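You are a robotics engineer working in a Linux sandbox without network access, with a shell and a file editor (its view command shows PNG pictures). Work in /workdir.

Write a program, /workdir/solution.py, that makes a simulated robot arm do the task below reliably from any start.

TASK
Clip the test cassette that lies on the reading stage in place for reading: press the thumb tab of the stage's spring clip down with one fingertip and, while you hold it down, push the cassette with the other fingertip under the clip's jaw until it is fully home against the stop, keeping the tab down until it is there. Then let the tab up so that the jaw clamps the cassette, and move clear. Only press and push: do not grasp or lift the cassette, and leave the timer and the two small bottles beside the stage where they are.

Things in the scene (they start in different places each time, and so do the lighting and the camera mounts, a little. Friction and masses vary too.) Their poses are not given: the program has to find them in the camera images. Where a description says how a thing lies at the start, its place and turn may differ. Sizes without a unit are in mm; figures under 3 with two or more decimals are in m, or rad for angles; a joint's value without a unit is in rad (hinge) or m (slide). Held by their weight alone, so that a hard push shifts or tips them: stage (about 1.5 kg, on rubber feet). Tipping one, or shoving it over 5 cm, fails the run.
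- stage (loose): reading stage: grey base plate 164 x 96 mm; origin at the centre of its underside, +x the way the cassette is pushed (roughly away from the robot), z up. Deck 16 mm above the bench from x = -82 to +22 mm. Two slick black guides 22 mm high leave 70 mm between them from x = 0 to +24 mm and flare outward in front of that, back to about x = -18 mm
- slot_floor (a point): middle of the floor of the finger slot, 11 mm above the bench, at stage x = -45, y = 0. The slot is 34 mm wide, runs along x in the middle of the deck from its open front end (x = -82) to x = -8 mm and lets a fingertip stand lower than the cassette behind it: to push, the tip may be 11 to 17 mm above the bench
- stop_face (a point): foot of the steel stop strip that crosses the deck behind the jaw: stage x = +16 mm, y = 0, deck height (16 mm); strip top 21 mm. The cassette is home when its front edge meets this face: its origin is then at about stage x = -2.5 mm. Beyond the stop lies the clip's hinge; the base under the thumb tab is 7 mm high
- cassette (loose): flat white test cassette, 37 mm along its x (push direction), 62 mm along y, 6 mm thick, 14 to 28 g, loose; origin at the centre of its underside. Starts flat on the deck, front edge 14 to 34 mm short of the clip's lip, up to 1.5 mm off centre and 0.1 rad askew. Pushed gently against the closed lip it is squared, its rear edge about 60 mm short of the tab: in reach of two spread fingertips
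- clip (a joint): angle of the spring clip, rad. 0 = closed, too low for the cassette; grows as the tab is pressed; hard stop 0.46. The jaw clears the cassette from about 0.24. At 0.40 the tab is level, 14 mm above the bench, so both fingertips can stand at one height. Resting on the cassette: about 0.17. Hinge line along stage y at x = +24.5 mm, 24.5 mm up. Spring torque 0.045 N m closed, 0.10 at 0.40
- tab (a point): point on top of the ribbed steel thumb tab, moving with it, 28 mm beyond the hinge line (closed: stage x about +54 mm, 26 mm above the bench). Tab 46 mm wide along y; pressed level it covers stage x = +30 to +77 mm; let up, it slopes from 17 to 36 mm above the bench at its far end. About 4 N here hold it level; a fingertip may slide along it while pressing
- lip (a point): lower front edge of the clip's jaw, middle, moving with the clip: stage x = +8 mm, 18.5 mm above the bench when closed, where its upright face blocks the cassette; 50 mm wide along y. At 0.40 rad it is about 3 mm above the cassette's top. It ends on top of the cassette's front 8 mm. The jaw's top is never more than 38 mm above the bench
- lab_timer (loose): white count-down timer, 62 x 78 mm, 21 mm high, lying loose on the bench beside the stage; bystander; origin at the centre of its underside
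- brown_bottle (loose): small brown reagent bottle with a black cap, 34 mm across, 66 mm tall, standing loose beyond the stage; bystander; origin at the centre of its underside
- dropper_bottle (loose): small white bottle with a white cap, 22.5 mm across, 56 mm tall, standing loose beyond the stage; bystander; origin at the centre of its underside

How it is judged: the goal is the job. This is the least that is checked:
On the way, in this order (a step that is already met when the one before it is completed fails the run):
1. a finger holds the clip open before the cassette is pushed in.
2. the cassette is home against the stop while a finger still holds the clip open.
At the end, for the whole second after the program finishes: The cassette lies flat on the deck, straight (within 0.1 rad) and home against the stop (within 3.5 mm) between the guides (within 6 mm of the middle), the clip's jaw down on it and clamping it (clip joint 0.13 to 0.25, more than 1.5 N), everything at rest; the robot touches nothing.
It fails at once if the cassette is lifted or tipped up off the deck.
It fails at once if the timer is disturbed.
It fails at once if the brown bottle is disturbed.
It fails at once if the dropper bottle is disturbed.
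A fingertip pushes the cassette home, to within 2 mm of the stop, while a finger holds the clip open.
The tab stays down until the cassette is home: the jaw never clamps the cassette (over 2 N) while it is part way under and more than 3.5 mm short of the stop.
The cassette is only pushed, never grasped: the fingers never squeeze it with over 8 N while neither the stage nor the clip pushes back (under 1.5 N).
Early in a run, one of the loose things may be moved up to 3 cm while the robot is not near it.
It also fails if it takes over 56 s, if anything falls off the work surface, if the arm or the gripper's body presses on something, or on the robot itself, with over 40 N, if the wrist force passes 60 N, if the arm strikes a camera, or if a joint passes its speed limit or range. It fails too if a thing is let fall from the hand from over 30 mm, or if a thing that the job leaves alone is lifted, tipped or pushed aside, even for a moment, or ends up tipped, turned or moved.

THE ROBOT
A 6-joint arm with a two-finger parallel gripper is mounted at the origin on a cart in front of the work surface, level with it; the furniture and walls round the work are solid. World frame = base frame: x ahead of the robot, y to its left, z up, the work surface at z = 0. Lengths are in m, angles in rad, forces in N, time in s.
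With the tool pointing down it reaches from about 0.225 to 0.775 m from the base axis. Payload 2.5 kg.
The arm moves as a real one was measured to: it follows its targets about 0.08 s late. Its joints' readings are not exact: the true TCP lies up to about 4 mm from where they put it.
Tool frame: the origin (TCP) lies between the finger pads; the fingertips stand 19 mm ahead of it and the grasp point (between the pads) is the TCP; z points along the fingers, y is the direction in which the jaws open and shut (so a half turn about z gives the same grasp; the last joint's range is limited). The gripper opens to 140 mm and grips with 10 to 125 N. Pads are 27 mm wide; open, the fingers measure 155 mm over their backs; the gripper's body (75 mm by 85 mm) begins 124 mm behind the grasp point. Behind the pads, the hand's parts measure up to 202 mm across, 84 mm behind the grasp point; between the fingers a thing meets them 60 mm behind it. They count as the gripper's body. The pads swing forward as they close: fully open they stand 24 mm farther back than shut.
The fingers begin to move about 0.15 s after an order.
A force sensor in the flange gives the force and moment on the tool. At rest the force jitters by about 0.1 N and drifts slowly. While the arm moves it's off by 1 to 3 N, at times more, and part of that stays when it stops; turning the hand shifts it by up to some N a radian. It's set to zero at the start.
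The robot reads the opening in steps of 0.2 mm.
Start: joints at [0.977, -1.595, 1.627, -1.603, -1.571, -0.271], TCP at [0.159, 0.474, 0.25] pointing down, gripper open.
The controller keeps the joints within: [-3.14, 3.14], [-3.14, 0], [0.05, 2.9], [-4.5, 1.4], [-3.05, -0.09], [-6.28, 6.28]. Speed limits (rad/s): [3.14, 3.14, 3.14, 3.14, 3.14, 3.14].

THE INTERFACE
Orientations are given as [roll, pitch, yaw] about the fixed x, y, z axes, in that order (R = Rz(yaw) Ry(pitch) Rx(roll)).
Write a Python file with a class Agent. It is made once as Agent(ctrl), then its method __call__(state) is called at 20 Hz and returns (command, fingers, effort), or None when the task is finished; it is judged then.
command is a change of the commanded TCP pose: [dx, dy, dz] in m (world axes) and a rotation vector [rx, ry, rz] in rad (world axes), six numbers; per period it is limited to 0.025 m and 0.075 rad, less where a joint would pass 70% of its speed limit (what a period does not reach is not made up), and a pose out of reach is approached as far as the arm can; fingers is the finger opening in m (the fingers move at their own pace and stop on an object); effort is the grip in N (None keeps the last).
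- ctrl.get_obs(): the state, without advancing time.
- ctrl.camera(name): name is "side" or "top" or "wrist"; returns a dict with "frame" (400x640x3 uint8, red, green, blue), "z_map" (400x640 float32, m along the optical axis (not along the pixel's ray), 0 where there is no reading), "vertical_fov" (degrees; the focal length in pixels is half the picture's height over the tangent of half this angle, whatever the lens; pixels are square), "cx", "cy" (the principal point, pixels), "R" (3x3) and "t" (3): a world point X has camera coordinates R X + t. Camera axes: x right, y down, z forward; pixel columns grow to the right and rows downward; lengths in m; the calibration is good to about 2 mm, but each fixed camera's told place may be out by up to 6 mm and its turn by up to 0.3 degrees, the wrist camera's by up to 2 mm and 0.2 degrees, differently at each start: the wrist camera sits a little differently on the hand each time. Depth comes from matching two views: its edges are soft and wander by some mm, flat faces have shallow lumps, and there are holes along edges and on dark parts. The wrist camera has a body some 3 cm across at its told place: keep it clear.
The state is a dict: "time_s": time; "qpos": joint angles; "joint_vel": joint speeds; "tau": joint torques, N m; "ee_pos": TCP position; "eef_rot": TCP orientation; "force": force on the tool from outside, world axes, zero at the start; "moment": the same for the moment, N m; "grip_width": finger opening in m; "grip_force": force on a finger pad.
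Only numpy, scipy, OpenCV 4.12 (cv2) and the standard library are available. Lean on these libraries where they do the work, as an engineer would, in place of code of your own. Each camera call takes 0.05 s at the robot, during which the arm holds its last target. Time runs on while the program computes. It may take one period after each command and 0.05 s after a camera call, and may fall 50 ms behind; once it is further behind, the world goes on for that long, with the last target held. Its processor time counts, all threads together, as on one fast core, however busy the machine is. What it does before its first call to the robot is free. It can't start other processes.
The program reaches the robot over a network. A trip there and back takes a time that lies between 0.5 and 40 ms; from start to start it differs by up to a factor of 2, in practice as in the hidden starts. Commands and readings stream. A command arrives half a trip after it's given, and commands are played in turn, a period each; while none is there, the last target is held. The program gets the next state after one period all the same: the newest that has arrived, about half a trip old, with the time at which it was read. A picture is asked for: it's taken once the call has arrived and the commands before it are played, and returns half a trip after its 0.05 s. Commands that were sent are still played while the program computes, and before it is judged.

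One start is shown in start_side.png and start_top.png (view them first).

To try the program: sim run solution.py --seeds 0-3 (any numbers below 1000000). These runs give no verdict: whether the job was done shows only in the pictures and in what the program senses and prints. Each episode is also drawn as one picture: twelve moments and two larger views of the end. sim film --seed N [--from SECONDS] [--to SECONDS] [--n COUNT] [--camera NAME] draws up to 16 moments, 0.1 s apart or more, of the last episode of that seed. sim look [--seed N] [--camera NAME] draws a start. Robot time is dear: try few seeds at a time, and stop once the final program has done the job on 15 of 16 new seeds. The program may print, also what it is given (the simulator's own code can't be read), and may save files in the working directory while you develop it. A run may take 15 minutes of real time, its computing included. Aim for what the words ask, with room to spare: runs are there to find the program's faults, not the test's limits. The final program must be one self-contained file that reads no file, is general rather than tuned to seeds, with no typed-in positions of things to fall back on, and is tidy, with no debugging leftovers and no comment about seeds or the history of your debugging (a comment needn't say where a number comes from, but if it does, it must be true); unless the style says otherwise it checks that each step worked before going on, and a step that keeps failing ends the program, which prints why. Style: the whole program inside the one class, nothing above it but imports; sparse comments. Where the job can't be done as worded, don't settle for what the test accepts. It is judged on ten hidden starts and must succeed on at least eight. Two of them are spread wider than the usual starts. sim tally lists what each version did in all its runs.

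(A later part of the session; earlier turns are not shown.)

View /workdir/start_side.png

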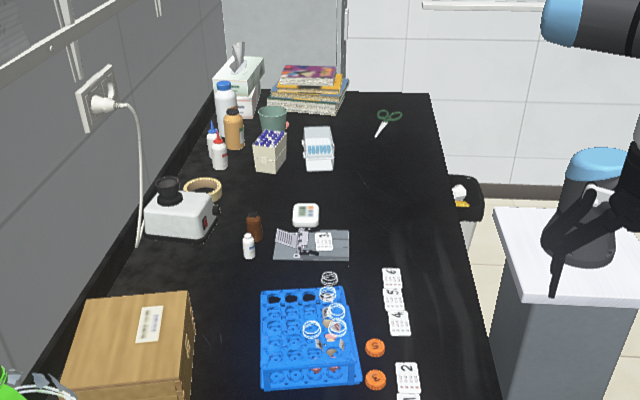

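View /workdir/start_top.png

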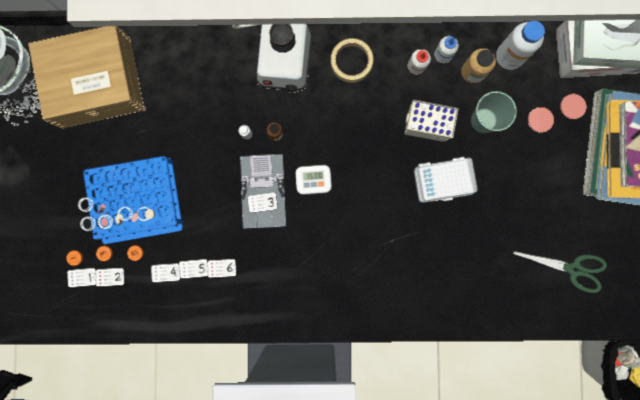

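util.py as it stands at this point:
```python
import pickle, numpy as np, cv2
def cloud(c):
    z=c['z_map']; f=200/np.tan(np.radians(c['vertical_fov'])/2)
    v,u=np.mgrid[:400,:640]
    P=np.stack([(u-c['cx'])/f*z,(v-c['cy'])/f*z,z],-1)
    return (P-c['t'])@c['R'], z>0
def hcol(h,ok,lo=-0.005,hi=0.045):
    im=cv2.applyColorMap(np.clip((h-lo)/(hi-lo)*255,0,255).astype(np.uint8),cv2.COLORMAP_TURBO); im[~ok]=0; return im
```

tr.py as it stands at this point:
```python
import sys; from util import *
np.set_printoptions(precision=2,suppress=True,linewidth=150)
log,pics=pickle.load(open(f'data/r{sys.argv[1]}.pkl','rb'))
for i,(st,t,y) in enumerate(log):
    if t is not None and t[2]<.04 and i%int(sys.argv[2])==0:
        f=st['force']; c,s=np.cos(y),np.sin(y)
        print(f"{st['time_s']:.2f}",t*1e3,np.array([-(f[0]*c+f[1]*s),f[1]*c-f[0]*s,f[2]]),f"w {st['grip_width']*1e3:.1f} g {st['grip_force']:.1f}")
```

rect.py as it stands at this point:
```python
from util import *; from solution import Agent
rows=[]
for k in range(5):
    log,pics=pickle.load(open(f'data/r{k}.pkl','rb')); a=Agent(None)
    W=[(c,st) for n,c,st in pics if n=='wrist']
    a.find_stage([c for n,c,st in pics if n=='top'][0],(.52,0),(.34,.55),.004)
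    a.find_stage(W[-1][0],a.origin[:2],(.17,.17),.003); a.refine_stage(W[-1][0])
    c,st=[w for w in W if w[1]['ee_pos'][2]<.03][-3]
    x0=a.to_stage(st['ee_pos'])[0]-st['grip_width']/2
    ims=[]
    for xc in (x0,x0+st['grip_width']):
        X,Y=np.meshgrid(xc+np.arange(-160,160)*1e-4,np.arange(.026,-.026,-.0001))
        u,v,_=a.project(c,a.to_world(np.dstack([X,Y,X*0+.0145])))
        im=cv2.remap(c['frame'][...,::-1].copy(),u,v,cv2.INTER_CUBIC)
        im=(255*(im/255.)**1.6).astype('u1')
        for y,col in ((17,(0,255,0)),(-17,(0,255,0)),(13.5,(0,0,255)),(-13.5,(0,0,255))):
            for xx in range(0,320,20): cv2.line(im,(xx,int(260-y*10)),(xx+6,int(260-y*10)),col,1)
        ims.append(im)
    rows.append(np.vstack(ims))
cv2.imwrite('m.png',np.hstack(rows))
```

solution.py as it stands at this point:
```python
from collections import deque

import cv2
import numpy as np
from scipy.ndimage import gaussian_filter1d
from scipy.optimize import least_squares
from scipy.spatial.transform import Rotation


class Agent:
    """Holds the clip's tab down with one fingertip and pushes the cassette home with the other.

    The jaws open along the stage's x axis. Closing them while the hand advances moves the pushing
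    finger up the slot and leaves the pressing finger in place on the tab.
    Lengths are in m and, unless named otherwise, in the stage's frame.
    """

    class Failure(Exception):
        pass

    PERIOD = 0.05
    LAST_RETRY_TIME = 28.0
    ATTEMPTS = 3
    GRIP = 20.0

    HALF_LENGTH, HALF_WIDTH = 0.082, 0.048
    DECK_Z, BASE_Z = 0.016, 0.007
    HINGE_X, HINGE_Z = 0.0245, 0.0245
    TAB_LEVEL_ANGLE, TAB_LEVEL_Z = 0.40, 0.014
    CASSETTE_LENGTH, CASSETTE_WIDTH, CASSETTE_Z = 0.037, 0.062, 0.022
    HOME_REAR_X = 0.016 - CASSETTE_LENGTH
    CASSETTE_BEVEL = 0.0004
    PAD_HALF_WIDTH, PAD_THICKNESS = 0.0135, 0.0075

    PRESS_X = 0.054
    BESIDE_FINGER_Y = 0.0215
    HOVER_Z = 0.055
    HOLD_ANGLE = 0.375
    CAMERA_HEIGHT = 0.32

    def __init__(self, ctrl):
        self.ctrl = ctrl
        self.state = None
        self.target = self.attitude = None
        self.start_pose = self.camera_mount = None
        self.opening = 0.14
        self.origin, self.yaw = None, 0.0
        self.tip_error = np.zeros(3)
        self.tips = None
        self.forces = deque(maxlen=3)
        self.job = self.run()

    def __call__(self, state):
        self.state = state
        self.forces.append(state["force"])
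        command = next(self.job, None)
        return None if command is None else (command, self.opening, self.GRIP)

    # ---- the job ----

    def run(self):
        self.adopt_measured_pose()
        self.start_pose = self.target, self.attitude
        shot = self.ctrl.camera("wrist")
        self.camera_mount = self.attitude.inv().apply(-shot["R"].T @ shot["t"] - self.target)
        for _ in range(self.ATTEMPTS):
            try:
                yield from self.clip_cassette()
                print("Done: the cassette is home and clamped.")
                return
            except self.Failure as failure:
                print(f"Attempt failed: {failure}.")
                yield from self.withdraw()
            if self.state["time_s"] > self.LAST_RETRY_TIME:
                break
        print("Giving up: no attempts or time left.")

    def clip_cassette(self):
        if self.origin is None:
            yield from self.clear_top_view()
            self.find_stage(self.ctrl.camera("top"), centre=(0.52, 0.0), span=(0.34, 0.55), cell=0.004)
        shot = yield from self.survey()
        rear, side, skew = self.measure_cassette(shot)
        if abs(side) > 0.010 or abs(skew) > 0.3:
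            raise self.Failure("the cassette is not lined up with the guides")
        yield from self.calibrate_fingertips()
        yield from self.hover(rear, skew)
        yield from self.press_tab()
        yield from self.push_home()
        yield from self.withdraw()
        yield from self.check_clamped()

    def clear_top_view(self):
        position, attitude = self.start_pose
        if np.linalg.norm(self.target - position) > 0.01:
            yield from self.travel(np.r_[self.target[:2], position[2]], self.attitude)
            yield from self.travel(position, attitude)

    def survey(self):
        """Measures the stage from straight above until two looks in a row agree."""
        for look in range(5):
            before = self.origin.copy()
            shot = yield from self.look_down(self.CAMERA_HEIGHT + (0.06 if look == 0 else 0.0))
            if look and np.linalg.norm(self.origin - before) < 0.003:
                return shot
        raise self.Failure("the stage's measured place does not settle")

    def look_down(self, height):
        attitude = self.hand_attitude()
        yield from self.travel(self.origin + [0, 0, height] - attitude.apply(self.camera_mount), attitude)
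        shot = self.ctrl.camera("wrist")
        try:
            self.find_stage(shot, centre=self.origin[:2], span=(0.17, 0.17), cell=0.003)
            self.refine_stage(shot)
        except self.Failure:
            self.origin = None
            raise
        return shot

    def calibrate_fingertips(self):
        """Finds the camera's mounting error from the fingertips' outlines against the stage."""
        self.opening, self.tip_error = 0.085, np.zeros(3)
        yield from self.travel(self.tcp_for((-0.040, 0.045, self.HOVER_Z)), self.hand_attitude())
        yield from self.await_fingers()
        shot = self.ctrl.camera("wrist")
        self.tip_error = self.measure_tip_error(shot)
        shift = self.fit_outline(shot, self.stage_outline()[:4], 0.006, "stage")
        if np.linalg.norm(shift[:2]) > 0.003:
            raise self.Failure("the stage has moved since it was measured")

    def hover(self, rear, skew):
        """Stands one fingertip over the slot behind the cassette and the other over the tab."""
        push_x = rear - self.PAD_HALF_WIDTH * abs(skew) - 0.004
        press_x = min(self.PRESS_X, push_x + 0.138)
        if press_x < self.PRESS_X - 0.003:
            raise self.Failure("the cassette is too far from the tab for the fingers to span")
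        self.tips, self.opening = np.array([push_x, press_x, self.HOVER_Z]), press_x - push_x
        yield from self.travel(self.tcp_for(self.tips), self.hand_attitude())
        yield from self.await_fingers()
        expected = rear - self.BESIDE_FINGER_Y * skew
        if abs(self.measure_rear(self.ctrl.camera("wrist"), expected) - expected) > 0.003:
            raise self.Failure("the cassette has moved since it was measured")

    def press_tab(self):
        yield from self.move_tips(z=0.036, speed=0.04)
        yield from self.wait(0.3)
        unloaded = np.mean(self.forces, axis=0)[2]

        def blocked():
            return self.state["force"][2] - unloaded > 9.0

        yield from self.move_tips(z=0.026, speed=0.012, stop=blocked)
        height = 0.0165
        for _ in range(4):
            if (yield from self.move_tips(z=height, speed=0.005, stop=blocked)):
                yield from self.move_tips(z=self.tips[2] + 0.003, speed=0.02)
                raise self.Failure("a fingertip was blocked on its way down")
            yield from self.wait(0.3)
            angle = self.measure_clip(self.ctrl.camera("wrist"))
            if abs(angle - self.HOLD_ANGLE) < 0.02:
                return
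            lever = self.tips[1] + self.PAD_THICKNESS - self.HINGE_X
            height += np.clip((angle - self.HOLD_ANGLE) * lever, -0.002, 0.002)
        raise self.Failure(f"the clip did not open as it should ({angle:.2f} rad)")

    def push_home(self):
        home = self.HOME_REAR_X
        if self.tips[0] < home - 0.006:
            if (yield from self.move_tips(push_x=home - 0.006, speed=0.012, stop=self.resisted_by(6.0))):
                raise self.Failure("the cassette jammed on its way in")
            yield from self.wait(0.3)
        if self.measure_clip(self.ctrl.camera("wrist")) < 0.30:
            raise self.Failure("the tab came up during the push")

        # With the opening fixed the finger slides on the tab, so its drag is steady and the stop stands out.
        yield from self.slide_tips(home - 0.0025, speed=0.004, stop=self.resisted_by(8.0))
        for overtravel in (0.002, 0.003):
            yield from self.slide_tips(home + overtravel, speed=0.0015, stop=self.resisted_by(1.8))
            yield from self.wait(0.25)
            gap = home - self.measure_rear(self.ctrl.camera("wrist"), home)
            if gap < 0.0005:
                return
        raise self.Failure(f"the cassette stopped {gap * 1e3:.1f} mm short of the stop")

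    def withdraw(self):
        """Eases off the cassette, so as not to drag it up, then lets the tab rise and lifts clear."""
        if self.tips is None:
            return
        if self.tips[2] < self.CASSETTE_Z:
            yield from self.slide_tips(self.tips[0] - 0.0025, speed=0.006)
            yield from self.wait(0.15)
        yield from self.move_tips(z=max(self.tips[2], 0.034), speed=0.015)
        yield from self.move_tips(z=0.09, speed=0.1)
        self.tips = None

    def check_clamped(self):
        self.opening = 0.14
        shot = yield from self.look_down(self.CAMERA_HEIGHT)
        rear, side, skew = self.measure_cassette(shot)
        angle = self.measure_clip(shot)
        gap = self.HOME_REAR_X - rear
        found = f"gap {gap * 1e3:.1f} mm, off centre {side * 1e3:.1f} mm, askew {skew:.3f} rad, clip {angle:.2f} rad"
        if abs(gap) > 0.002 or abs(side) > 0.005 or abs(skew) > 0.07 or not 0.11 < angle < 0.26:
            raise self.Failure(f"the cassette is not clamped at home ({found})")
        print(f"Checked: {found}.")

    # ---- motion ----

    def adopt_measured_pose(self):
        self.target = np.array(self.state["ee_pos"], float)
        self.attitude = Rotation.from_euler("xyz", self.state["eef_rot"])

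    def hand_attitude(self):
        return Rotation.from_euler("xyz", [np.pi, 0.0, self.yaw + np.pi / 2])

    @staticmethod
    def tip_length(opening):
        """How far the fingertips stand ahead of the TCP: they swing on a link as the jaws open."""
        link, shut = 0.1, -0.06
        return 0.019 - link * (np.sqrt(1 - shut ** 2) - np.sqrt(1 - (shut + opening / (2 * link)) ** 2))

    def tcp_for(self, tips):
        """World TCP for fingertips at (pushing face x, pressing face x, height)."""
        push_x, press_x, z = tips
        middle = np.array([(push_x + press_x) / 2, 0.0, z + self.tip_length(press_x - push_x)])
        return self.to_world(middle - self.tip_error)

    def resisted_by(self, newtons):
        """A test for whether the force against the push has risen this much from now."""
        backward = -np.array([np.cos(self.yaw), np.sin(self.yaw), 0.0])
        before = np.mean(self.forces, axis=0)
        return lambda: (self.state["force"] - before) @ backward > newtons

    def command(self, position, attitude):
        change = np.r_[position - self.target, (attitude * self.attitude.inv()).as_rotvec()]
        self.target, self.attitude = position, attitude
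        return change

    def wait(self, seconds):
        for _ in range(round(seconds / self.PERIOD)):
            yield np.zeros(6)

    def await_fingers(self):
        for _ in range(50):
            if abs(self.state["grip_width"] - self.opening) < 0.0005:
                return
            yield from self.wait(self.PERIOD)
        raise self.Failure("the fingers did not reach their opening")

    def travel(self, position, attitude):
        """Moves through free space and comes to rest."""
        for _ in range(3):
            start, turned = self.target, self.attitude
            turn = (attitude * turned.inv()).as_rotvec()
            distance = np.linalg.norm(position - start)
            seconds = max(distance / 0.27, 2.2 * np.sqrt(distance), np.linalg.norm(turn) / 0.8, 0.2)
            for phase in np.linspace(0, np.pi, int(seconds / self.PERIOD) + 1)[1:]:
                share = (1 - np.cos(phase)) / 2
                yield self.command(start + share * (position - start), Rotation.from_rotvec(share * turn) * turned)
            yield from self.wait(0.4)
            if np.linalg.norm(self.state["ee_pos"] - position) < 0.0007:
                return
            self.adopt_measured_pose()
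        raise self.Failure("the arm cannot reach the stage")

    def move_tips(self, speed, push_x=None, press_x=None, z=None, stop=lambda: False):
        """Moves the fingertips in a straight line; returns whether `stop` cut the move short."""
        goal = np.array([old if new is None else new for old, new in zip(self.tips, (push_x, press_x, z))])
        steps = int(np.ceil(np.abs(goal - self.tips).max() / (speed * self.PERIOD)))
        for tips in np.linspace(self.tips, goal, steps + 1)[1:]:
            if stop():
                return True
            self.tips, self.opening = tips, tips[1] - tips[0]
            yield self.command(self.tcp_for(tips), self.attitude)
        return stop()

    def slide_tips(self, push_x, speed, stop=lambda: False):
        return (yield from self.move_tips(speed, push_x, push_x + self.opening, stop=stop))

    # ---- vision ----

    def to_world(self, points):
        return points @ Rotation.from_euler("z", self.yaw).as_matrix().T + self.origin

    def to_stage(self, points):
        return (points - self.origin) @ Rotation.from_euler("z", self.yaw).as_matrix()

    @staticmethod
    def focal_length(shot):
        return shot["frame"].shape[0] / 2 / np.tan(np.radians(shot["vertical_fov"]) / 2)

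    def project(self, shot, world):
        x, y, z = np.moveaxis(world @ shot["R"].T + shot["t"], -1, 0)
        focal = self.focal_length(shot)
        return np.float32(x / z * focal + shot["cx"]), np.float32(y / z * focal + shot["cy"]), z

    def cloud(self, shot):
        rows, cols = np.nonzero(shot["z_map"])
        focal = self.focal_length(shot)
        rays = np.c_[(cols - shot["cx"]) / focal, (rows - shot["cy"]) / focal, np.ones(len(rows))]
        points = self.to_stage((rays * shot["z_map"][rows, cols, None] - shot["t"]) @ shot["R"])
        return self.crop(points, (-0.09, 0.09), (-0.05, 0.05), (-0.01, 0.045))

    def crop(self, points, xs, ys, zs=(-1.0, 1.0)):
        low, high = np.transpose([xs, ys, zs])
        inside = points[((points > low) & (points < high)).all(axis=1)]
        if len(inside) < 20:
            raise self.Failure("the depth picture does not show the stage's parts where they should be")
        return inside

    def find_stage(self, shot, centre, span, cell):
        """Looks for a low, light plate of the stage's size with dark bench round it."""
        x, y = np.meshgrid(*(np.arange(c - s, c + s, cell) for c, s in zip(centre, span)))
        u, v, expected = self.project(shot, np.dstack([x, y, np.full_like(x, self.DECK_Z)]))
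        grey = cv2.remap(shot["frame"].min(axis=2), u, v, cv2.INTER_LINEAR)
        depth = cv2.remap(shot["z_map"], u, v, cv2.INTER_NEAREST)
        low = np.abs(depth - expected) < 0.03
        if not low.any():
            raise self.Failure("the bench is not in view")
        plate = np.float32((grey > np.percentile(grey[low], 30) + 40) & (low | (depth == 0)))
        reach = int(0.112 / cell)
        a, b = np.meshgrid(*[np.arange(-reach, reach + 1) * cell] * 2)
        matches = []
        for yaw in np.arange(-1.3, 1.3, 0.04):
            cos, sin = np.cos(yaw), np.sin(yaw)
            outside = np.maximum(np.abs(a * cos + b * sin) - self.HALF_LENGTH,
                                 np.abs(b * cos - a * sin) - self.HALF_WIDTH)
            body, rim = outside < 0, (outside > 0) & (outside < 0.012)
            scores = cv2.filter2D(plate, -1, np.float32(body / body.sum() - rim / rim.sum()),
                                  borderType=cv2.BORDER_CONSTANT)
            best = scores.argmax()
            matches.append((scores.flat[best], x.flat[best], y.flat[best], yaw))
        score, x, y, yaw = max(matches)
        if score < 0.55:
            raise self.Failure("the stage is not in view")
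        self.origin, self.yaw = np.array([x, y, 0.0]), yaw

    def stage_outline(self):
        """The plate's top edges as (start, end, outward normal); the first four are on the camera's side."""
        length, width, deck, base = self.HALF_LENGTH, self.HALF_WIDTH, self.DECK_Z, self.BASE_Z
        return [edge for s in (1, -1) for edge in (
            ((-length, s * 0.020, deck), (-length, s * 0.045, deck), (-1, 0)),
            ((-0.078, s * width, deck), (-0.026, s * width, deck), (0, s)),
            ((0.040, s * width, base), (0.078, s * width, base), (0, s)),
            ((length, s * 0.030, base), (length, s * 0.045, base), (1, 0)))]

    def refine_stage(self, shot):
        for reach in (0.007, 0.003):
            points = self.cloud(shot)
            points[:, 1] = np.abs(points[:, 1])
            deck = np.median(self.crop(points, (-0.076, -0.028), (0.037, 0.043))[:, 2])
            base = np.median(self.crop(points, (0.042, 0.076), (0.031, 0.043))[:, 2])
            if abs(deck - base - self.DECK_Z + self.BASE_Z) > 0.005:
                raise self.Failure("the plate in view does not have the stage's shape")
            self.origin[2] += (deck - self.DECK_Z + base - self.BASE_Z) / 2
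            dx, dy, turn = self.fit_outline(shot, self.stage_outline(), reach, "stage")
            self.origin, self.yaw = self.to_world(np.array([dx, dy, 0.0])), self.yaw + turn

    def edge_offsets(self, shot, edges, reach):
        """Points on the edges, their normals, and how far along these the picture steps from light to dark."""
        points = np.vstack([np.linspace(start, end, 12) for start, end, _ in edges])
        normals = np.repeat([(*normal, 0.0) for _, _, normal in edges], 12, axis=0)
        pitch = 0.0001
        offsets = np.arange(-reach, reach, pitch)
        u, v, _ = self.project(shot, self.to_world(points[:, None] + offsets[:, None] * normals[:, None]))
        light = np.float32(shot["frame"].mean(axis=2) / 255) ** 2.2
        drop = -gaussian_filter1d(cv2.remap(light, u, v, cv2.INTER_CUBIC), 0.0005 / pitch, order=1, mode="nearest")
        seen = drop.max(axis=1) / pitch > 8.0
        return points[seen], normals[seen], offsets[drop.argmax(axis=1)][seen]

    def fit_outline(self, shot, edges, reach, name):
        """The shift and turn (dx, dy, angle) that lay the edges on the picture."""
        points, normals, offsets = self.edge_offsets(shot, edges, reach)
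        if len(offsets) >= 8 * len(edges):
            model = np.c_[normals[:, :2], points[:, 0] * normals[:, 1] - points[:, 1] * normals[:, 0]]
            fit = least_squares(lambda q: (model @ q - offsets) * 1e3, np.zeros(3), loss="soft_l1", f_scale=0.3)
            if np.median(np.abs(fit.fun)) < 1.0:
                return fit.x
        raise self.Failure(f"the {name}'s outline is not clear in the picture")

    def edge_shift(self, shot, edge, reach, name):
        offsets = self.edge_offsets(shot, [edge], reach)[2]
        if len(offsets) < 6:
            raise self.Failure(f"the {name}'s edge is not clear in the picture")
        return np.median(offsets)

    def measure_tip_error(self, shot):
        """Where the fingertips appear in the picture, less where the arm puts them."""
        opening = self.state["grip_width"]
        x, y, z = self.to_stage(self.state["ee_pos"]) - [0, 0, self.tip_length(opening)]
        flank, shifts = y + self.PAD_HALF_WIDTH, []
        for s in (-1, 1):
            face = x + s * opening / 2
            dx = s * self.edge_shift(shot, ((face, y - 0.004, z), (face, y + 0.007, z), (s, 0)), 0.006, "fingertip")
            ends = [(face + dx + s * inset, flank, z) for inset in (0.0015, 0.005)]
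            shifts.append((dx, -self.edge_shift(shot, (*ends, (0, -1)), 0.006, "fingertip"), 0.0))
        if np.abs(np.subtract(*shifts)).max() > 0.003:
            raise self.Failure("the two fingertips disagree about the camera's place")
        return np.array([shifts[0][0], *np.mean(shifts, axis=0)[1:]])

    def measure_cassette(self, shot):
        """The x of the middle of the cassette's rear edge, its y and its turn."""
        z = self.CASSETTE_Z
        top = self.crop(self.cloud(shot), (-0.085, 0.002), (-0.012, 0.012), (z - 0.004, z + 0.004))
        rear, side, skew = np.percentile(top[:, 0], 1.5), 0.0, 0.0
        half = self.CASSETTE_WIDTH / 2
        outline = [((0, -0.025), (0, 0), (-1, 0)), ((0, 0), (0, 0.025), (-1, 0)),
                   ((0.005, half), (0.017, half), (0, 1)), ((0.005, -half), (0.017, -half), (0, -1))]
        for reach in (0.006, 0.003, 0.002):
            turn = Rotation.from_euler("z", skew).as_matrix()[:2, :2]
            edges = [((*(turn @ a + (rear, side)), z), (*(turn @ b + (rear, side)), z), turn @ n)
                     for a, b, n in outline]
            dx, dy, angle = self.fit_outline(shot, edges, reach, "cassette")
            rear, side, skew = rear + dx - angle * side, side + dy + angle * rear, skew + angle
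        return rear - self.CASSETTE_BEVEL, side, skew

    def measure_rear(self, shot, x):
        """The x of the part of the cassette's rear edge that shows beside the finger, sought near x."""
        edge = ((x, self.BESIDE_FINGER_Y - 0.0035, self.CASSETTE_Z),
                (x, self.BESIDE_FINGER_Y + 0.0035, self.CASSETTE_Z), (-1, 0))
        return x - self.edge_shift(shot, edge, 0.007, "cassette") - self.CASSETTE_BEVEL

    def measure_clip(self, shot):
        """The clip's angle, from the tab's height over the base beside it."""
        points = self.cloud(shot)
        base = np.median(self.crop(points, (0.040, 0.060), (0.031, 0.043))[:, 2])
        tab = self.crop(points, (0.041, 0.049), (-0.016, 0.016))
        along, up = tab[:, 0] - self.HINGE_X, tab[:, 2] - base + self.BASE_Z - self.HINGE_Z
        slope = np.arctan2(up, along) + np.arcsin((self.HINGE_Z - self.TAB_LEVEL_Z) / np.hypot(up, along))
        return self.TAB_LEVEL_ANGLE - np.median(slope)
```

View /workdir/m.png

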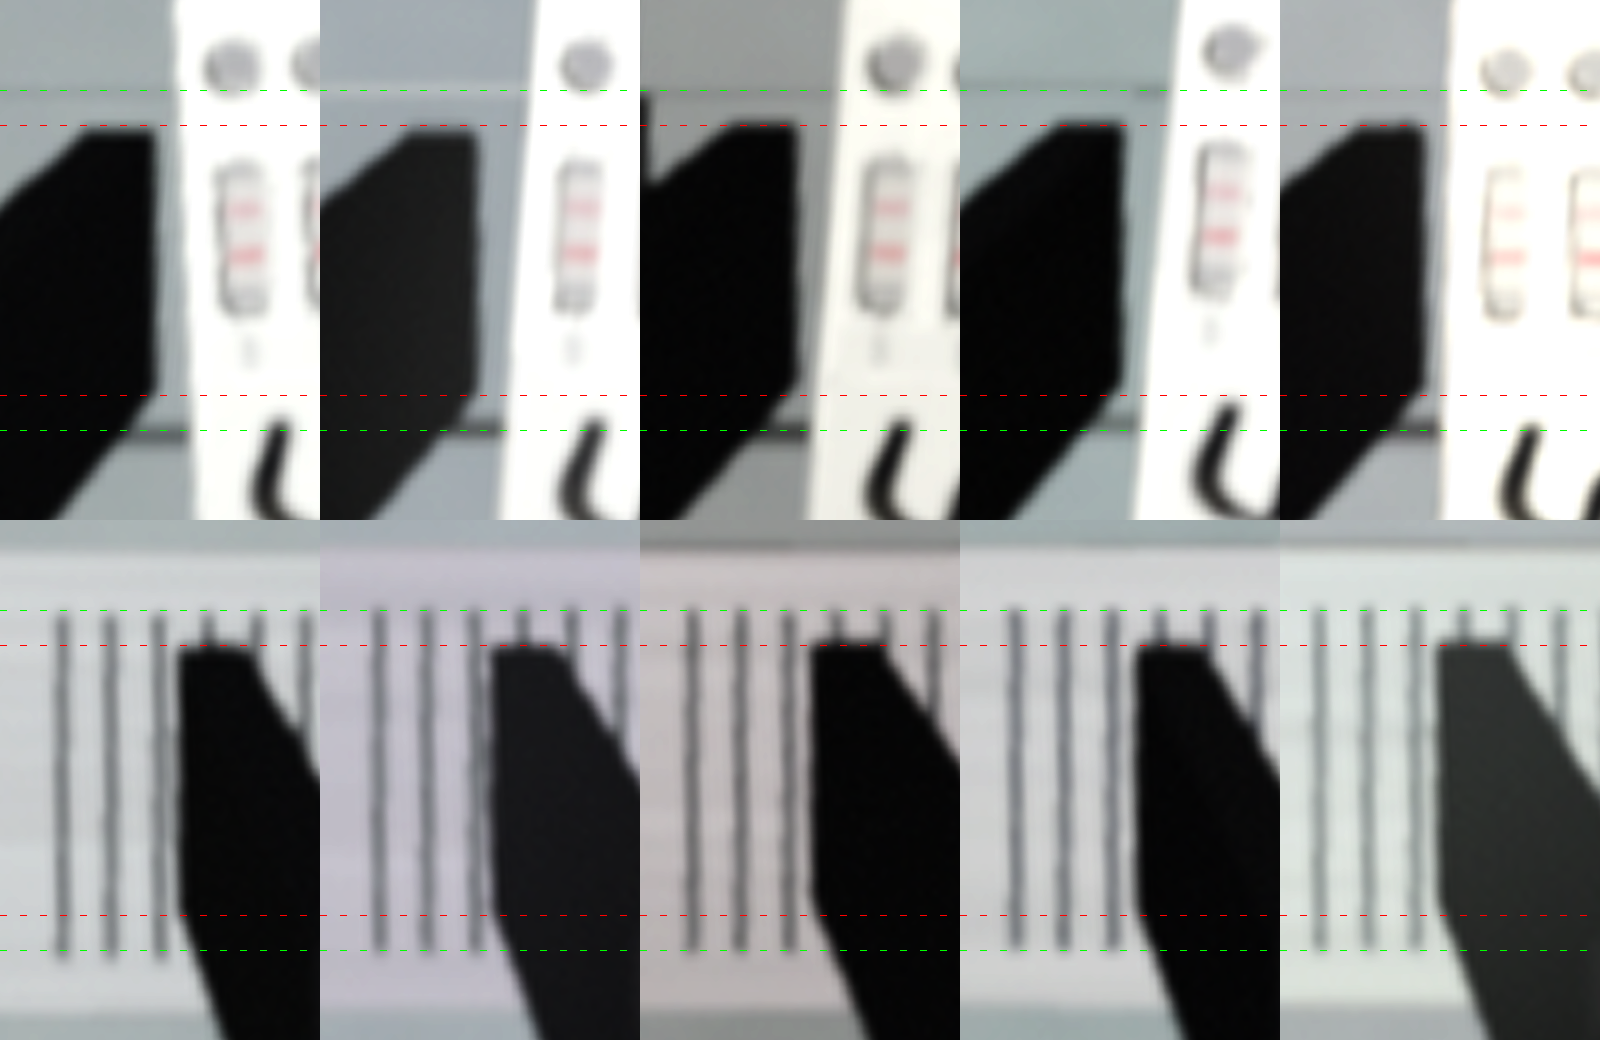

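```bash
cd /workdir; sed -i 's/        for _ in range(4):/        for _ in range(5):/' solution.py
cat > off2.py <<'E'
from util import *; from solution import Agent
np.set_printoptions(precision=4,suppress=True,linewidth=150)
of=cv2.filter2D; rec=[]
def f(*a,**k): r=of(*a,**k); rec.append(r); return r
cv2.filter2D=f
for k in range(5):
    log,pics=pickle.load(open(f'data/r{k}.pkl','rb'))
    top=[c for n,c,st in pics if n=='top'][0]; W=[c for n,c,st in pics if n=='wrist' and .105<st['ee_pos'][2]<.2]
    for g in (.6,1,1.25):
        G=lambda c:{**c,'frame':np.clip(c['frame']*float(g),0,255).astype('u1')}
        a=Agent(None); rec.clear(); a.find_stage(G(top),(.52,0),(.34,.55),.004)
        S=np.max(rec,0); i,j=np.unravel_index(S.argmax(),S.shape); b=S.max(); S[max(i-20,0):i+20,max(j-20,0):j+20]=0
        a.origin[:2]+=[.02,-.022]
        for c in W[:2]: a.find_stage(G(c),a.origin[:2],(.17,.17),.003); a.refine_stage(G(c))
        print(k,g,round(b,2),round(S.max(),2),a.origin,round(a.yaw,3),np.array(a.measure_cassette(G(W[1]))))
E
python3 off2.py
cat > inj.py <<'E'


_B = Agent
class Agent(_B):
    n = m = 0
    def refine_stage(s, shot):
        s.n += 1
        if s.n == 1: raise s.Failure("injected: lost stage")
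        super().refine_stage(shot)
    def push_home(s):
        s.m += 1
        if s.m == 1: raise s.Failure("injected: after press")
        yield from super().push_home()
E
cat solution.py inj.py > dev.py; sim run dev.py --seeds 5
```

```text
0 0.6 0.92 0.36 [ 0.6064 -0.0382 -0.0012] -0.387 [-0.0466  0.0006  0.0438]
0 1 0.9 0.37 [ 0.6064 -0.0382 -0.0012] -0.386 [-0.0466  0.0006  0.0444]
0 1.25 0.87 0.37 [ 0.6064 -0.0382 -0.0012] -0.386 [-0.0478  0.0006  0.0458]
1 0.6 0.92 0.36 [ 0.5049 -0.0304 -0.0019] -0.334 [-0.0507  0.0009 -0.0693]
1 1 0.92 0.37 [ 0.5049 -0.0305 -0.0019] -0.334 [-0.0507  0.0009 -0.0697]
1 1.25 0.9 0.37 [ 0.5049 -0.0304 -0.0019] -0.333 [-0.0512  0.0009 -0.0683]
2 0.6 0.93 0.36 [0.4883 0.0251 0.0007] 0.067 [-0.0606  0.0012 -0.0672]
2 1 0.89 0.38 [0.4883 0.0251 0.0007] 0.067 [-0.0606  0.0012 -0.0667]
2 1.25 0.88 0.38 [0.4883 0.0251 0.0007] 0.067 [-0.0617  0.0012 -0.0704]
3 0.6 0.9 0.36 [ 0.6116 -0.1052  0.0002] -0.327 [-0.0506  0.0027 -0.0921]
3 1 0.87 0.37 [ 0.6116 -0.1053  0.0002] -0.327 [-0.0506  0.0027 -0.0928]
3 1.25 0.86 0.37 [ 0.6116 -0.1052  0.0002] -0.327 [-0.0514  0.0028 -0.0943]
4 0.6 0.92 0.37 [ 0.572  -0.0239  0.0009] 0.36 [-0.0564  0.0002 -0.0206]
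4 1 0.91 0.37 [ 0.572  -0.0239  0.0009] 0.36 [-0.0564  0.0002 -0.0207]
4 1.25 0.9 0.36 [ 0.572  -0.024   0.0009] 0.36 [-0.0573  0.0003 -0.0216]
seed 5: ran (43.07 s, 0.93 s of it while the program computed)
  peaks (forces smoothed over 0.04 s; joint_speed as a share of its limit): {'wrist_N': 8.25, 'joint_speed': 0.36}
  printed:
    Attempt failed: injected: lost stage.
    Attempt failed: injected: after press.
    Checked: gap -0.0 mm, off centre 1.0 mm, askew -0.001 rad, clip 0.17 rad.
    Done: the cassette is home and clamped.
seed 5 drawn, picture: /workdir/pics/film_10_5.png
1 run
```

```bash
cd /workdir; sed -i 's/LAST_RETRY_TIME = 28.0/LAST_RETRY_TIME = 26.0/' solution.py; sed -n 1,200p solution.py; sim run solution.py --seeds 100-107
```

```text
from collections import deque

import cv2
import numpy as np
from scipy.ndimage import gaussian_filter1d
from scipy.optimize import least_squares
from scipy.spatial.transform import Rotation


class Agent:
    """Holds the clip's tab down with one fingertip and pushes the cassette home with the other.

    The jaws open along the stage's x axis. Closing them while the hand advances moves the pushing
    finger up the slot and leaves the pressing finger in place on the tab.
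    Lengths are in m and, unless named otherwise, in the stage's frame.
    """

    class Failure(Exception):
        pass

    PERIOD = 0.05
    LAST_RETRY_TIME = 26.0
    ATTEMPTS = 3
    GRIP = 20.0

    HALF_LENGTH, HALF_WIDTH = 0.082, 0.048
    DECK_Z, BASE_Z = 0.016, 0.007
    HINGE_X, HINGE_Z = 0.0245, 0.0245
    TAB_LEVEL_ANGLE, TAB_LEVEL_Z = 0.40, 0.014
    CASSETTE_LENGTH, CASSETTE_WIDTH, CASSETTE_Z = 0.037, 0.062, 0.022
    HOME_REAR_X = 0.016 - CASSETTE_LENGTH
    CASSETTE_BEVEL = 0.0004
    PAD_HALF_WIDTH, PAD_THICKNESS = 0.0135, 0.0075

    PRESS_X = 0.054
    BESIDE_FINGER_Y = 0.0215
    HOVER_Z = 0.055
    HOLD_ANGLE = 0.375
    CAMERA_HEIGHT = 0.32

    def __init__(self, ctrl):
        self.ctrl = ctrl
        self.state = None
        self.target = self.attitude = None
        self.start_pose = self.camera_mount = None
        self.opening = 0.14
        self.origin, self.yaw = None, 0.0
        self.tip_error = np.zeros(3)
        self.tips = None
        self.forces = deque(maxlen=3)
        self.job = self.run()

    def __call__(self, state):
        self.state = state
        self.forces.append(state["force"])
        command = next(self.job, None)
        return None if command is None else (command, self.opening, self.GRIP)

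    # ---- the job ----

    def run(self):
        self.adopt_measured_pose()
        self.start_pose = self.target, self.attitude
        shot = self.ctrl.camera("wrist")
        self.camera_mount = self.attitude.inv().apply(-shot["R"].T @ shot["t"] - self.target)
        for _ in range(self.ATTEMPTS):
            try:
                yield from self.clip_cassette()
                print("Done: the cassette is home and clamped.")
                return
            except self.Failure as failure:
                print(f"Attempt failed: {failure}.")
                yield from self.withdraw()
            if self.state["time_s"] > self.LAST_RETRY_TIME:
                break
        print("Giving up: no attempts or time left.")

    def clip_cassette(self):
        if self.origin is None:
            yield from self.clear_top_view()
            self.find_stage(self.ctrl.camera("top"), centre=(0.52, 0.0), span=(0.34, 0.55), cell=0.004)
        shot = yield from self.survey()
        rear, side, skew = self.measure_cassette(shot)
        if abs(side) > 0.010 or abs(skew) > 0.3:
            raise self.Failure("the cassette is not lined up with the guides")
        yield from self.calibrate_fingertips()
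        yield from self.hover(rear, skew)
        yield from self.press_tab()
        yield from self.push_home()
        yield from self.withdraw()
        yield from self.check_clamped()

    def clear_top_view(self):
        position, attitude = self.start_pose
        if np.linalg.norm(self.target - position) > 0.01:
            yield from self.travel(np.r_[self.target[:2], position[2]], self.attitude)
            yield from self.travel(position, attitude)

    def survey(self):
        """Measures the stage from straight above until two looks in a row agree."""
        for look in range(5):
            before = self.origin.copy()
            shot = yield from self.look_down(self.CAMERA_HEIGHT + (0.06 if look == 0 else 0.0))
            if look and np.linalg.norm(self.origin - before) < 0.003:
                return shot
        raise self.Failure("the stage's measured place does not settle")

    def look_down(self, height):
        attitude = self.hand_attitude()
        yield from self.travel(self.origin + [0, 0, height] - attitude.apply(self.camera_mount), attitude)
        shot = self.ctrl.camera("wrist")
        try:
            self.find_stage(shot, centre=self.origin[:2], span=(0.17, 0.17), cell=0.003)
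            self.refine_stage(shot)
        except self.Failure:
            self.origin = None
            raise
        return shot

    def calibrate_fingertips(self):
        """Finds the camera's mounting error from the fingertips' outlines against the stage."""
        self.opening, self.tip_error = 0.085, np.zeros(3)
        yield from self.travel(self.tcp_for((-0.040, 0.045, self.HOVER_Z)), self.hand_attitude())
        yield from self.await_fingers()
        shot = self.ctrl.camera("wrist")
        self.tip_error = self.measure_tip_error(shot)
        shift = self.fit_outline(shot, self.stage_outline()[:4], 0.006, "stage")
        if np.linalg.norm(shift[:2]) > 0.003:
            raise self.Failure("the stage has moved since it was measured")

    def hover(self, rear, skew):
        """Stands one fingertip over the slot behind the cassette and the other over the tab."""
        push_x = rear - self.PAD_HALF_WIDTH * abs(skew) - 0.004
        press_x = min(self.PRESS_X, push_x + 0.138)
        if press_x < self.PRESS_X - 0.003:
            raise self.Failure("the cassette is too far from the tab for the fingers to span")
        self.tips, self.opening = np.array([push_x, press_x, self.HOVER_Z]), press_x - push_x
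        yield from self.travel(self.tcp_for(self.tips), self.hand_attitude())
        yield from self.await_fingers()
        expected = rear - self.BESIDE_FINGER_Y * skew
        if abs(self.measure_rear(self.ctrl.camera("wrist"), expected) - expected) > 0.003:
            raise self.Failure("the cassette has moved since it was measured")

    def press_tab(self):
        yield from self.move_tips(z=0.036, speed=0.04)
        yield from self.wait(0.3)
        unloaded = np.mean(self.forces, axis=0)[2]

        def blocked():
            return self.state["force"][2] - unloaded > 9.0

        yield from self.move_tips(z=0.026, speed=0.012, stop=blocked)
        height = 0.0165
        for _ in range(5):
            if (yield from self.move_tips(z=height, speed=0.005, stop=blocked)):
                yield from self.move_tips(z=self.tips[2] + 0.003, speed=0.02)
                raise self.Failure("a fingertip was blocked on its way down")
            yield from self.wait(0.3)
            angle = self.measure_clip(self.ctrl.camera("wrist"))
            if abs(angle - self.HOLD_ANGLE) < 0.02:
                return
            lever = self.tips[1] + self.PAD_THICKNESS - self.HINGE_X
            height += np.clip((angle - self.HOLD_ANGLE) * lever, -0.002, 0.002)
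        raise self.Failure(f"the clip did not open as it should ({angle:.2f} rad)")

    def push_home(self):
        home = self.HOME_REAR_X
        if self.tips[0] < home - 0.006:
            if (yield from self.move_tips(push_x=home - 0.006, speed=0.012, stop=self.resisted_by(6.0))):
                raise self.Failure("the cassette jammed on its way in")
            yield from self.wait(0.3)
        if self.measure_clip(self.ctrl.camera("wrist")) < 0.30:
            raise self.Failure("the tab came up during the push")

        # With the opening fixed the finger slides on the tab, so its drag is steady and the stop stands out.
        yield from self.slide_tips(home - 0.0025, speed=0.004, stop=self.resisted_by(8.0))
        for overtravel in (0.002, 0.003):
            yield from self.slide_tips(home + overtravel, speed=0.0015, stop=self.resisted_by(1.8))
            yield from self.wait(0.25)
            gap = home - self.measure_rear(self.ctrl.camera("wrist"), home)
            if gap < 0.0005:
                return
        raise self.Failure(f"the cassette stopped {gap * 1e3:.1f} mm short of the stop")

    def withdraw(self):
        """Eases off the cassette, so as not to drag it up, then lets the tab rise and lifts clear."""
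        if self.tips is None:
            return
        if self.tips[2] < self.CASSETTE_Z:
            yield from self.slide_tips(self.tips[0] - 0.0025, speed=0.006)
            yield from self.wait(0.15)
        yield from self.move_tips(z=max(self.tips[2], 0.034), speed=0.015)
        yield from self.move_tips(z=0.09, speed=0.1)
        self.tips = None

    def check_clamped(self):
        self.opening = 0.14
        shot = yield from self.look_down(self.CAMERA_HEIGHT)
        rear, side, skew = self.measure_cassette(shot)
        angle = self.measure_clip(shot)
seed 100: ran (21.06 s, 0.52 s of it while the program computed)
  peaks (forces smoothed over 0.04 s; joint_speed as a share of its limit): {'wrist_N': 7.99, 'joint_speed': 0.34}
  printed:
    Checked: gap -0.0 mm, off centre -1.1 mm, askew -0.002 rad, clip 0.17 rad.
    Done: the cassette is home and clamped.
seed 101: ran (23.32 s, 0.53 s of it while the program computed)
  peaks (forces smoothed over 0.04 s; joint_speed as a share of its limit): {'wrist_N': 8.61, 'joint_speed': 0.43}
  printed:
    Checked: gap -0.1 mm, off centre 1.7 mm, askew -0.002 rad, clip 0.16 rad.
    Done: the cassette is home and clamped.
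seed 102: ran (21.81 s, 0.54 s of it while the program computed)
  peaks (forces smoothed over 0.04 s; joint_speed as a share of its limit): {'wrist_N': 9.32, 'joint_speed': 0.38}
  printed:
    Checked: gap -0.3 mm, off centre -0.2 mm, askew -0.003 rad, clip 0.16 rad.
    Done: the cassette is home and clamped.
seed 103: ran (24.77 s, 0.54 s of it while the program computed)
  peaks (forces smoothed over 0.04 s; joint_speed as a share of its limit): {'wrist_N': 7.26, 'joint_speed': 0.5}
  printed:
    Checked: gap 0.5 mm, off centre -1.6 mm, askew 0.002 rad, clip 0.17 rad.
    Done: the cassette is home and clamped.
seed 104: ran (23.07 s, 0.47 s of it while the program computed)
  peaks (forces smoothed over 0.04 s; joint_speed as a share of its limit): {'wrist_N': 8.24, 'joint_speed': 0.38}
  printed:
    Checked: gap -0.4 mm, off centre 1.1 mm, askew -0.002 rad, clip 0.17 rad.
    Done: the cassette is home and clamped.
seed 105: ran (23.3 s, 0.48 s of it while the program computed)
  peaks (forces smoothed over 0.04 s; joint_speed as a share of its limit): {'wrist_N': 7.43, 'joint_speed': 0.4}
  printed:
    Checked: gap -0.2 mm, off centre -0.7 mm, askew -0.007 rad, clip 0.16 rad.
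    Done: the cassette is home and clamped.
seed 106: ran (23.01 s, 0.47 s of it while the program computed)
  peaks (forces smoothed over 0.04 s; joint_speed as a share of its limit): {'wrist_N': 7.56, 'joint_speed': 0.46}
  printed:
    Checked: gap -0.2 mm, off centre 0.3 mm, askew -0.006 rad, clip 0.16 rad.
    Done: the cassette is home and clamped.
seed 107: ran (23.67 s, 0.55 s of it while the program computed)
  peaks (forces smoothed over 0.04 s; joint_speed as a share of its limit): {'wrist_N': 8.97, 'joint_speed': 0.46}
  printed:
    Checked: gap -0.3 mm, off centre -2.3 mm, askew -0.007 rad, clip 0.15 rad.
    Done: the cassette is home and clamped.
seed 100 drawn, picture: /workdir/pics/film_18_100.png
seed 101 drawn, picture: /workdir/pics/film_18_101.png
seed 102 drawn, picture: /workdir/pics/film_18_102.png
seed 103 drawn, picture: /workdir/pics/film_18_103.png
seed 104 drawn, picture: /workdir/pics/film_18_104.png
seed 105 drawn, picture: /workdir/pics/film_18_105.png
seed 106 drawn, picture: /workdir/pics/film_18_106.png
seed 107 drawn, picture: /workdir/pics/film_18_107.png
8 run
```

```bash
cd /workdir; cat solution.py tail.py > dev.py; sim run dev.py --seeds 103; python3 tr.py 5 2 | tail -62
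```

View /workdir/pics/film_18_103.png

```text
seed 103: ran (24.77 s, 0.54 s of it while the program computed)
  peaks (forces smoothed over 0.04 s; joint_speed as a share of its limit): {'wrist_N': 7.26, 'joint_speed': 0.5}
  printed:
    4.4 measure_cassette [-0.0456 -0.0018  0.0325] None [ 0.4918 -0.0804 -0.    ] 0.287
    5.7 measure_tip_error [ 0.0042 -0.002   0.    ] None [ 0.4918 -0.0804 -0.    ] 0.287
    6.4 measure_rear -0.0463 [-50.1  54.   55. ] [ 0.4918 -0.0804 -0.    ] 0.287
    10.3 measure_clip 0.2688 [-50.1  54.   16.5] [ 0.4918 -0.0804 -0.    ] 0.287
    11.1 measure_clip 0.334 [-50.1  54.   14.5] [ 0.4918 -0.0804 -0.    ] 0.287
    11.8 measure_clip 0.3762 [-50.1  54.   13. ] [ 0.4918 -0.0804 -0.    ] 0.287
    14.2 measure_clip 0.3803 [-27.  54.  13.] [ 0.4918 -0.0804 -0.    ] 0.287
    18.4 measure_rear -0.0223 [-19.  62.  13.] [ 0.4918 -0.0804 -0.    ] 0.287
    19.4 measure_rear -0.0212 [-18.  63.  13.] [ 0.4918 -0.0804 -0.    ] 0.287
    23.2 measure_cassette [-0.0215 -0.0016  0.0023] None [ 4.918e-01 -8.040e-02 -1.000e-04] 0.285
    23.2 measure_clip 0.1655 None [ 4.918e-01 -8.040e-02 -1.000e-04] 0.285
    Checked: gap 0.5 mm, off centre -1.6 mm, askew 0.002 rad, clip 0.17 rad.
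    Done: the cassette is home and clamped.
    log 5
seed 103 drawn, picture: /workdir/pics/film_19_103.png
1 run
15.24 [-23.27  57.73  12.98] [4.11 1.11 3.76] w 81.0 g 2.1
15.34 [-23.12  57.87  12.98] [3.75 1.18 3.5 ] w 81.0 g 2.0
15.44 [-22.97  58.02  12.98] [4.03 1.17 3.64] w 81.0 g 2.0
15.54 [-22.82  58.17  12.98] [3.9  1.43 3.63] w 81.0 g 2.0
15.64 [-22.67  58.32  12.98] [3.96 1.38 3.45] w 81.0 g 2.0
15.74 [-22.52  58.47  12.98] [3.36 1.03 3.46] w 81.0 g 2.0
15.84 [-22.37  58.62  12.98] [3.4  1.13 3.33] w 81.0 g 2.0
15.94 [-22.22  58.77  12.98] [3.68 1.08 3.06] w 81.0 g 2.0
16.04 [-22.07  58.92  12.98] [3.28 0.75 3.39] w 81.0 g 2.0
16.14 [-21.92  59.07  12.98] [3.37 1.   3.45] w 81.0 g 2.0
16.24 [-21.77  59.22  12.98] [3.37 1.16 3.31] w 81.0 g 1.9
16.34 [-21.62  59.38  12.98] [3.41 0.88 3.63] w 81.0 g 1.9
16.44 [-21.47  59.52  12.98] [3.26 0.9  3.71] w 81.0 g 1.9
16.54 [-21.32  59.67  12.98] [3.35 1.03 3.75] w 81.0 g 1.9
16.64 [-21.17  59.82  12.98] [3.46 0.92 3.46] w 81.0 g 1.9
16.74 [-21.02  59.97  12.98] [3.58 0.94 3.8 ] w 81.0 g 1.9
16.84 [-20.87  60.12  12.98] [3.36 1.08 3.72] w 81.0 g 1.9
16.94 [-20.72  60.27  12.98] [3.71 0.96 3.54] w 81.0 g 1.9
17.04 [-20.57  60.42  12.98] [3.63 0.97 3.33] w 81.0 g 1.9
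17.14 [-20.42  60.57  12.98] [3.67 1.   3.41] w 81.0 g 1.9
17.24 [-20.27  60.72  12.98] [3.51 0.98 3.47] w 81.0 g 1.8
17.34 [-20.12  60.87  12.98] [3.43 1.08 3.35] w 81.0 g 1.8
17.44 [-19.97  61.02  12.98] [3.44 1.08 3.26] w 81.0 g 1.8
17.54 [-19.82  61.17  12.98] [3.37 1.13 3.62] w 81.0 g 1.8
17.64 [-19.67  61.32  12.98] [3.27 1.29 3.15] w 81.0 g 1.8
17.74 [-19.52  61.47  12.98] [3.44 1.39 3.29] w 81.0 g 1.8
17.84 [-19.37  61.62  12.98] [3.36 1.16 3.48] w 81.0 g 1.8
17.94 [-19.22  61.77  12.98] [3.17 1.5  3.22] w 81.0 g 1.8
18.04 [-19.07  61.92  12.98] [2.8  1.44 3.68] w 81.0 g 1.8
18.14 [-19.    62.    12.98] [2.89 1.61 3.39] w 81.0 g 1.8
18.24 [-19.    62.    12.98] [2.57 1.5  3.2 ] w 81.0 g 1.8
18.34 [-19.    62.    12.98] [3.1  1.22 3.32] w 81.0 g 1.8
18.53 [-18.86  62.14  12.98] [3.22 1.67 3.09] w 81.0 g 1.8
18.63 [-18.71  62.29  12.98] [3.09 1.52 3.46] w 81.0 g 1.8
18.73 [-18.57  62.43  12.98] [3.35 1.4  3.2 ] w 81.0 g 1.7
18.83 [-18.43  62.57  12.98] [2.92 1.54 3.15] w 81.0 g 1.7
18.93 [-18.29  62.71  12.98] [3.17 1.76 3.13] w 81.0 g 1.7
19.03 [-18.14  62.86  12.98] [3.23 1.39 3.01] w 81.0 g 1.7
19.13 [-18.    63.    12.98] [2.86 1.37 3.26] w 81.0 g 1.7
19.23 [-18.    63.    12.98] [2.77 1.83 3.48] w 81.0 g 1.7
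19.33 [-18.    63.    12.98] [2.99 1.56 3.71] w 81.0 g 1.7
19.43 [-18.28  62.72  12.98] [3.03 1.52 3.47] w 81.0 g 1.7
19.62 [-18.83  62.17  12.98] [2.39 1.47 3.22] w 81.0 g 1.6
19.72 [-19.39  61.61  12.98] [-0.75  1.48  2.48] w 81.0 g 1.2
19.82 [-19.94  61.06  12.98] [-2.19  1.56  1.71] w 81.0 g 1.0
19.92 [-20.5   60.5   12.98] [-2.15  1.35  2.26] w 81.0 g 1.0
20.02 [-20.5   60.5   12.98] [-2.29  1.61  1.94] w 81.0 g 1.0
20.12 [-20.5   60.5   13.71] [-2.21  1.61  2.2 ] w 81.0 g 1.0
20.22 [-20.5   60.5   15.16] [-2.03  1.18  1.24] w 81.0 g 1.0
20.32 [-20.5   60.5   16.61] [-1.8   1.29  0.94] w 81.0 g 0.9
20.42 [-20.5   60.5   18.06] [-2.38  1.42  1.01] w 81.0 g 0.8
20.52 [-20.5  60.5  19.5] [-2.26  1.26  1.39] w 81.0 g 0.7
20.62 [-20.5   60.5   20.95] [-1.73  1.56  1.02] w 81.0 g 0.7
20.72 [-20.5  60.5  22.4] [-1.7   1.65  0.78] w 81.0 g 0.6
20.82 [-20.5   60.5   23.85] [-0.38  1.76  0.1 ] w 81.0 g 0.1
20.92 [-20.5  60.5  25.3] [-0.31  1.59 -0.44] w 81.0 g 0.0
21.02 [-20.5   60.5   26.75] [ 0.13  1.51 -0.14] w 81.0 g 0.0
21.12 [-20.5  60.5  28.2] [-0.01  1.78 -0.11] w 81.0 g 0.0
21.22 [-20.5   60.5   29.65] [-0.23  1.05 -0.53] w 81.0 g 0.0
21.32 [-20.5  60.5  31.1] [-0.63  0.9  -0.85] w 81.0 g 0.0
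21.42 [-20.5   60.5   32.55] [-0.15  1.02 -0.81] w 81.0 g 0.0
21.52 [-20.5  60.5  34. ] [-0.22  1.44 -1.03] w 81.0 g 0.0
```

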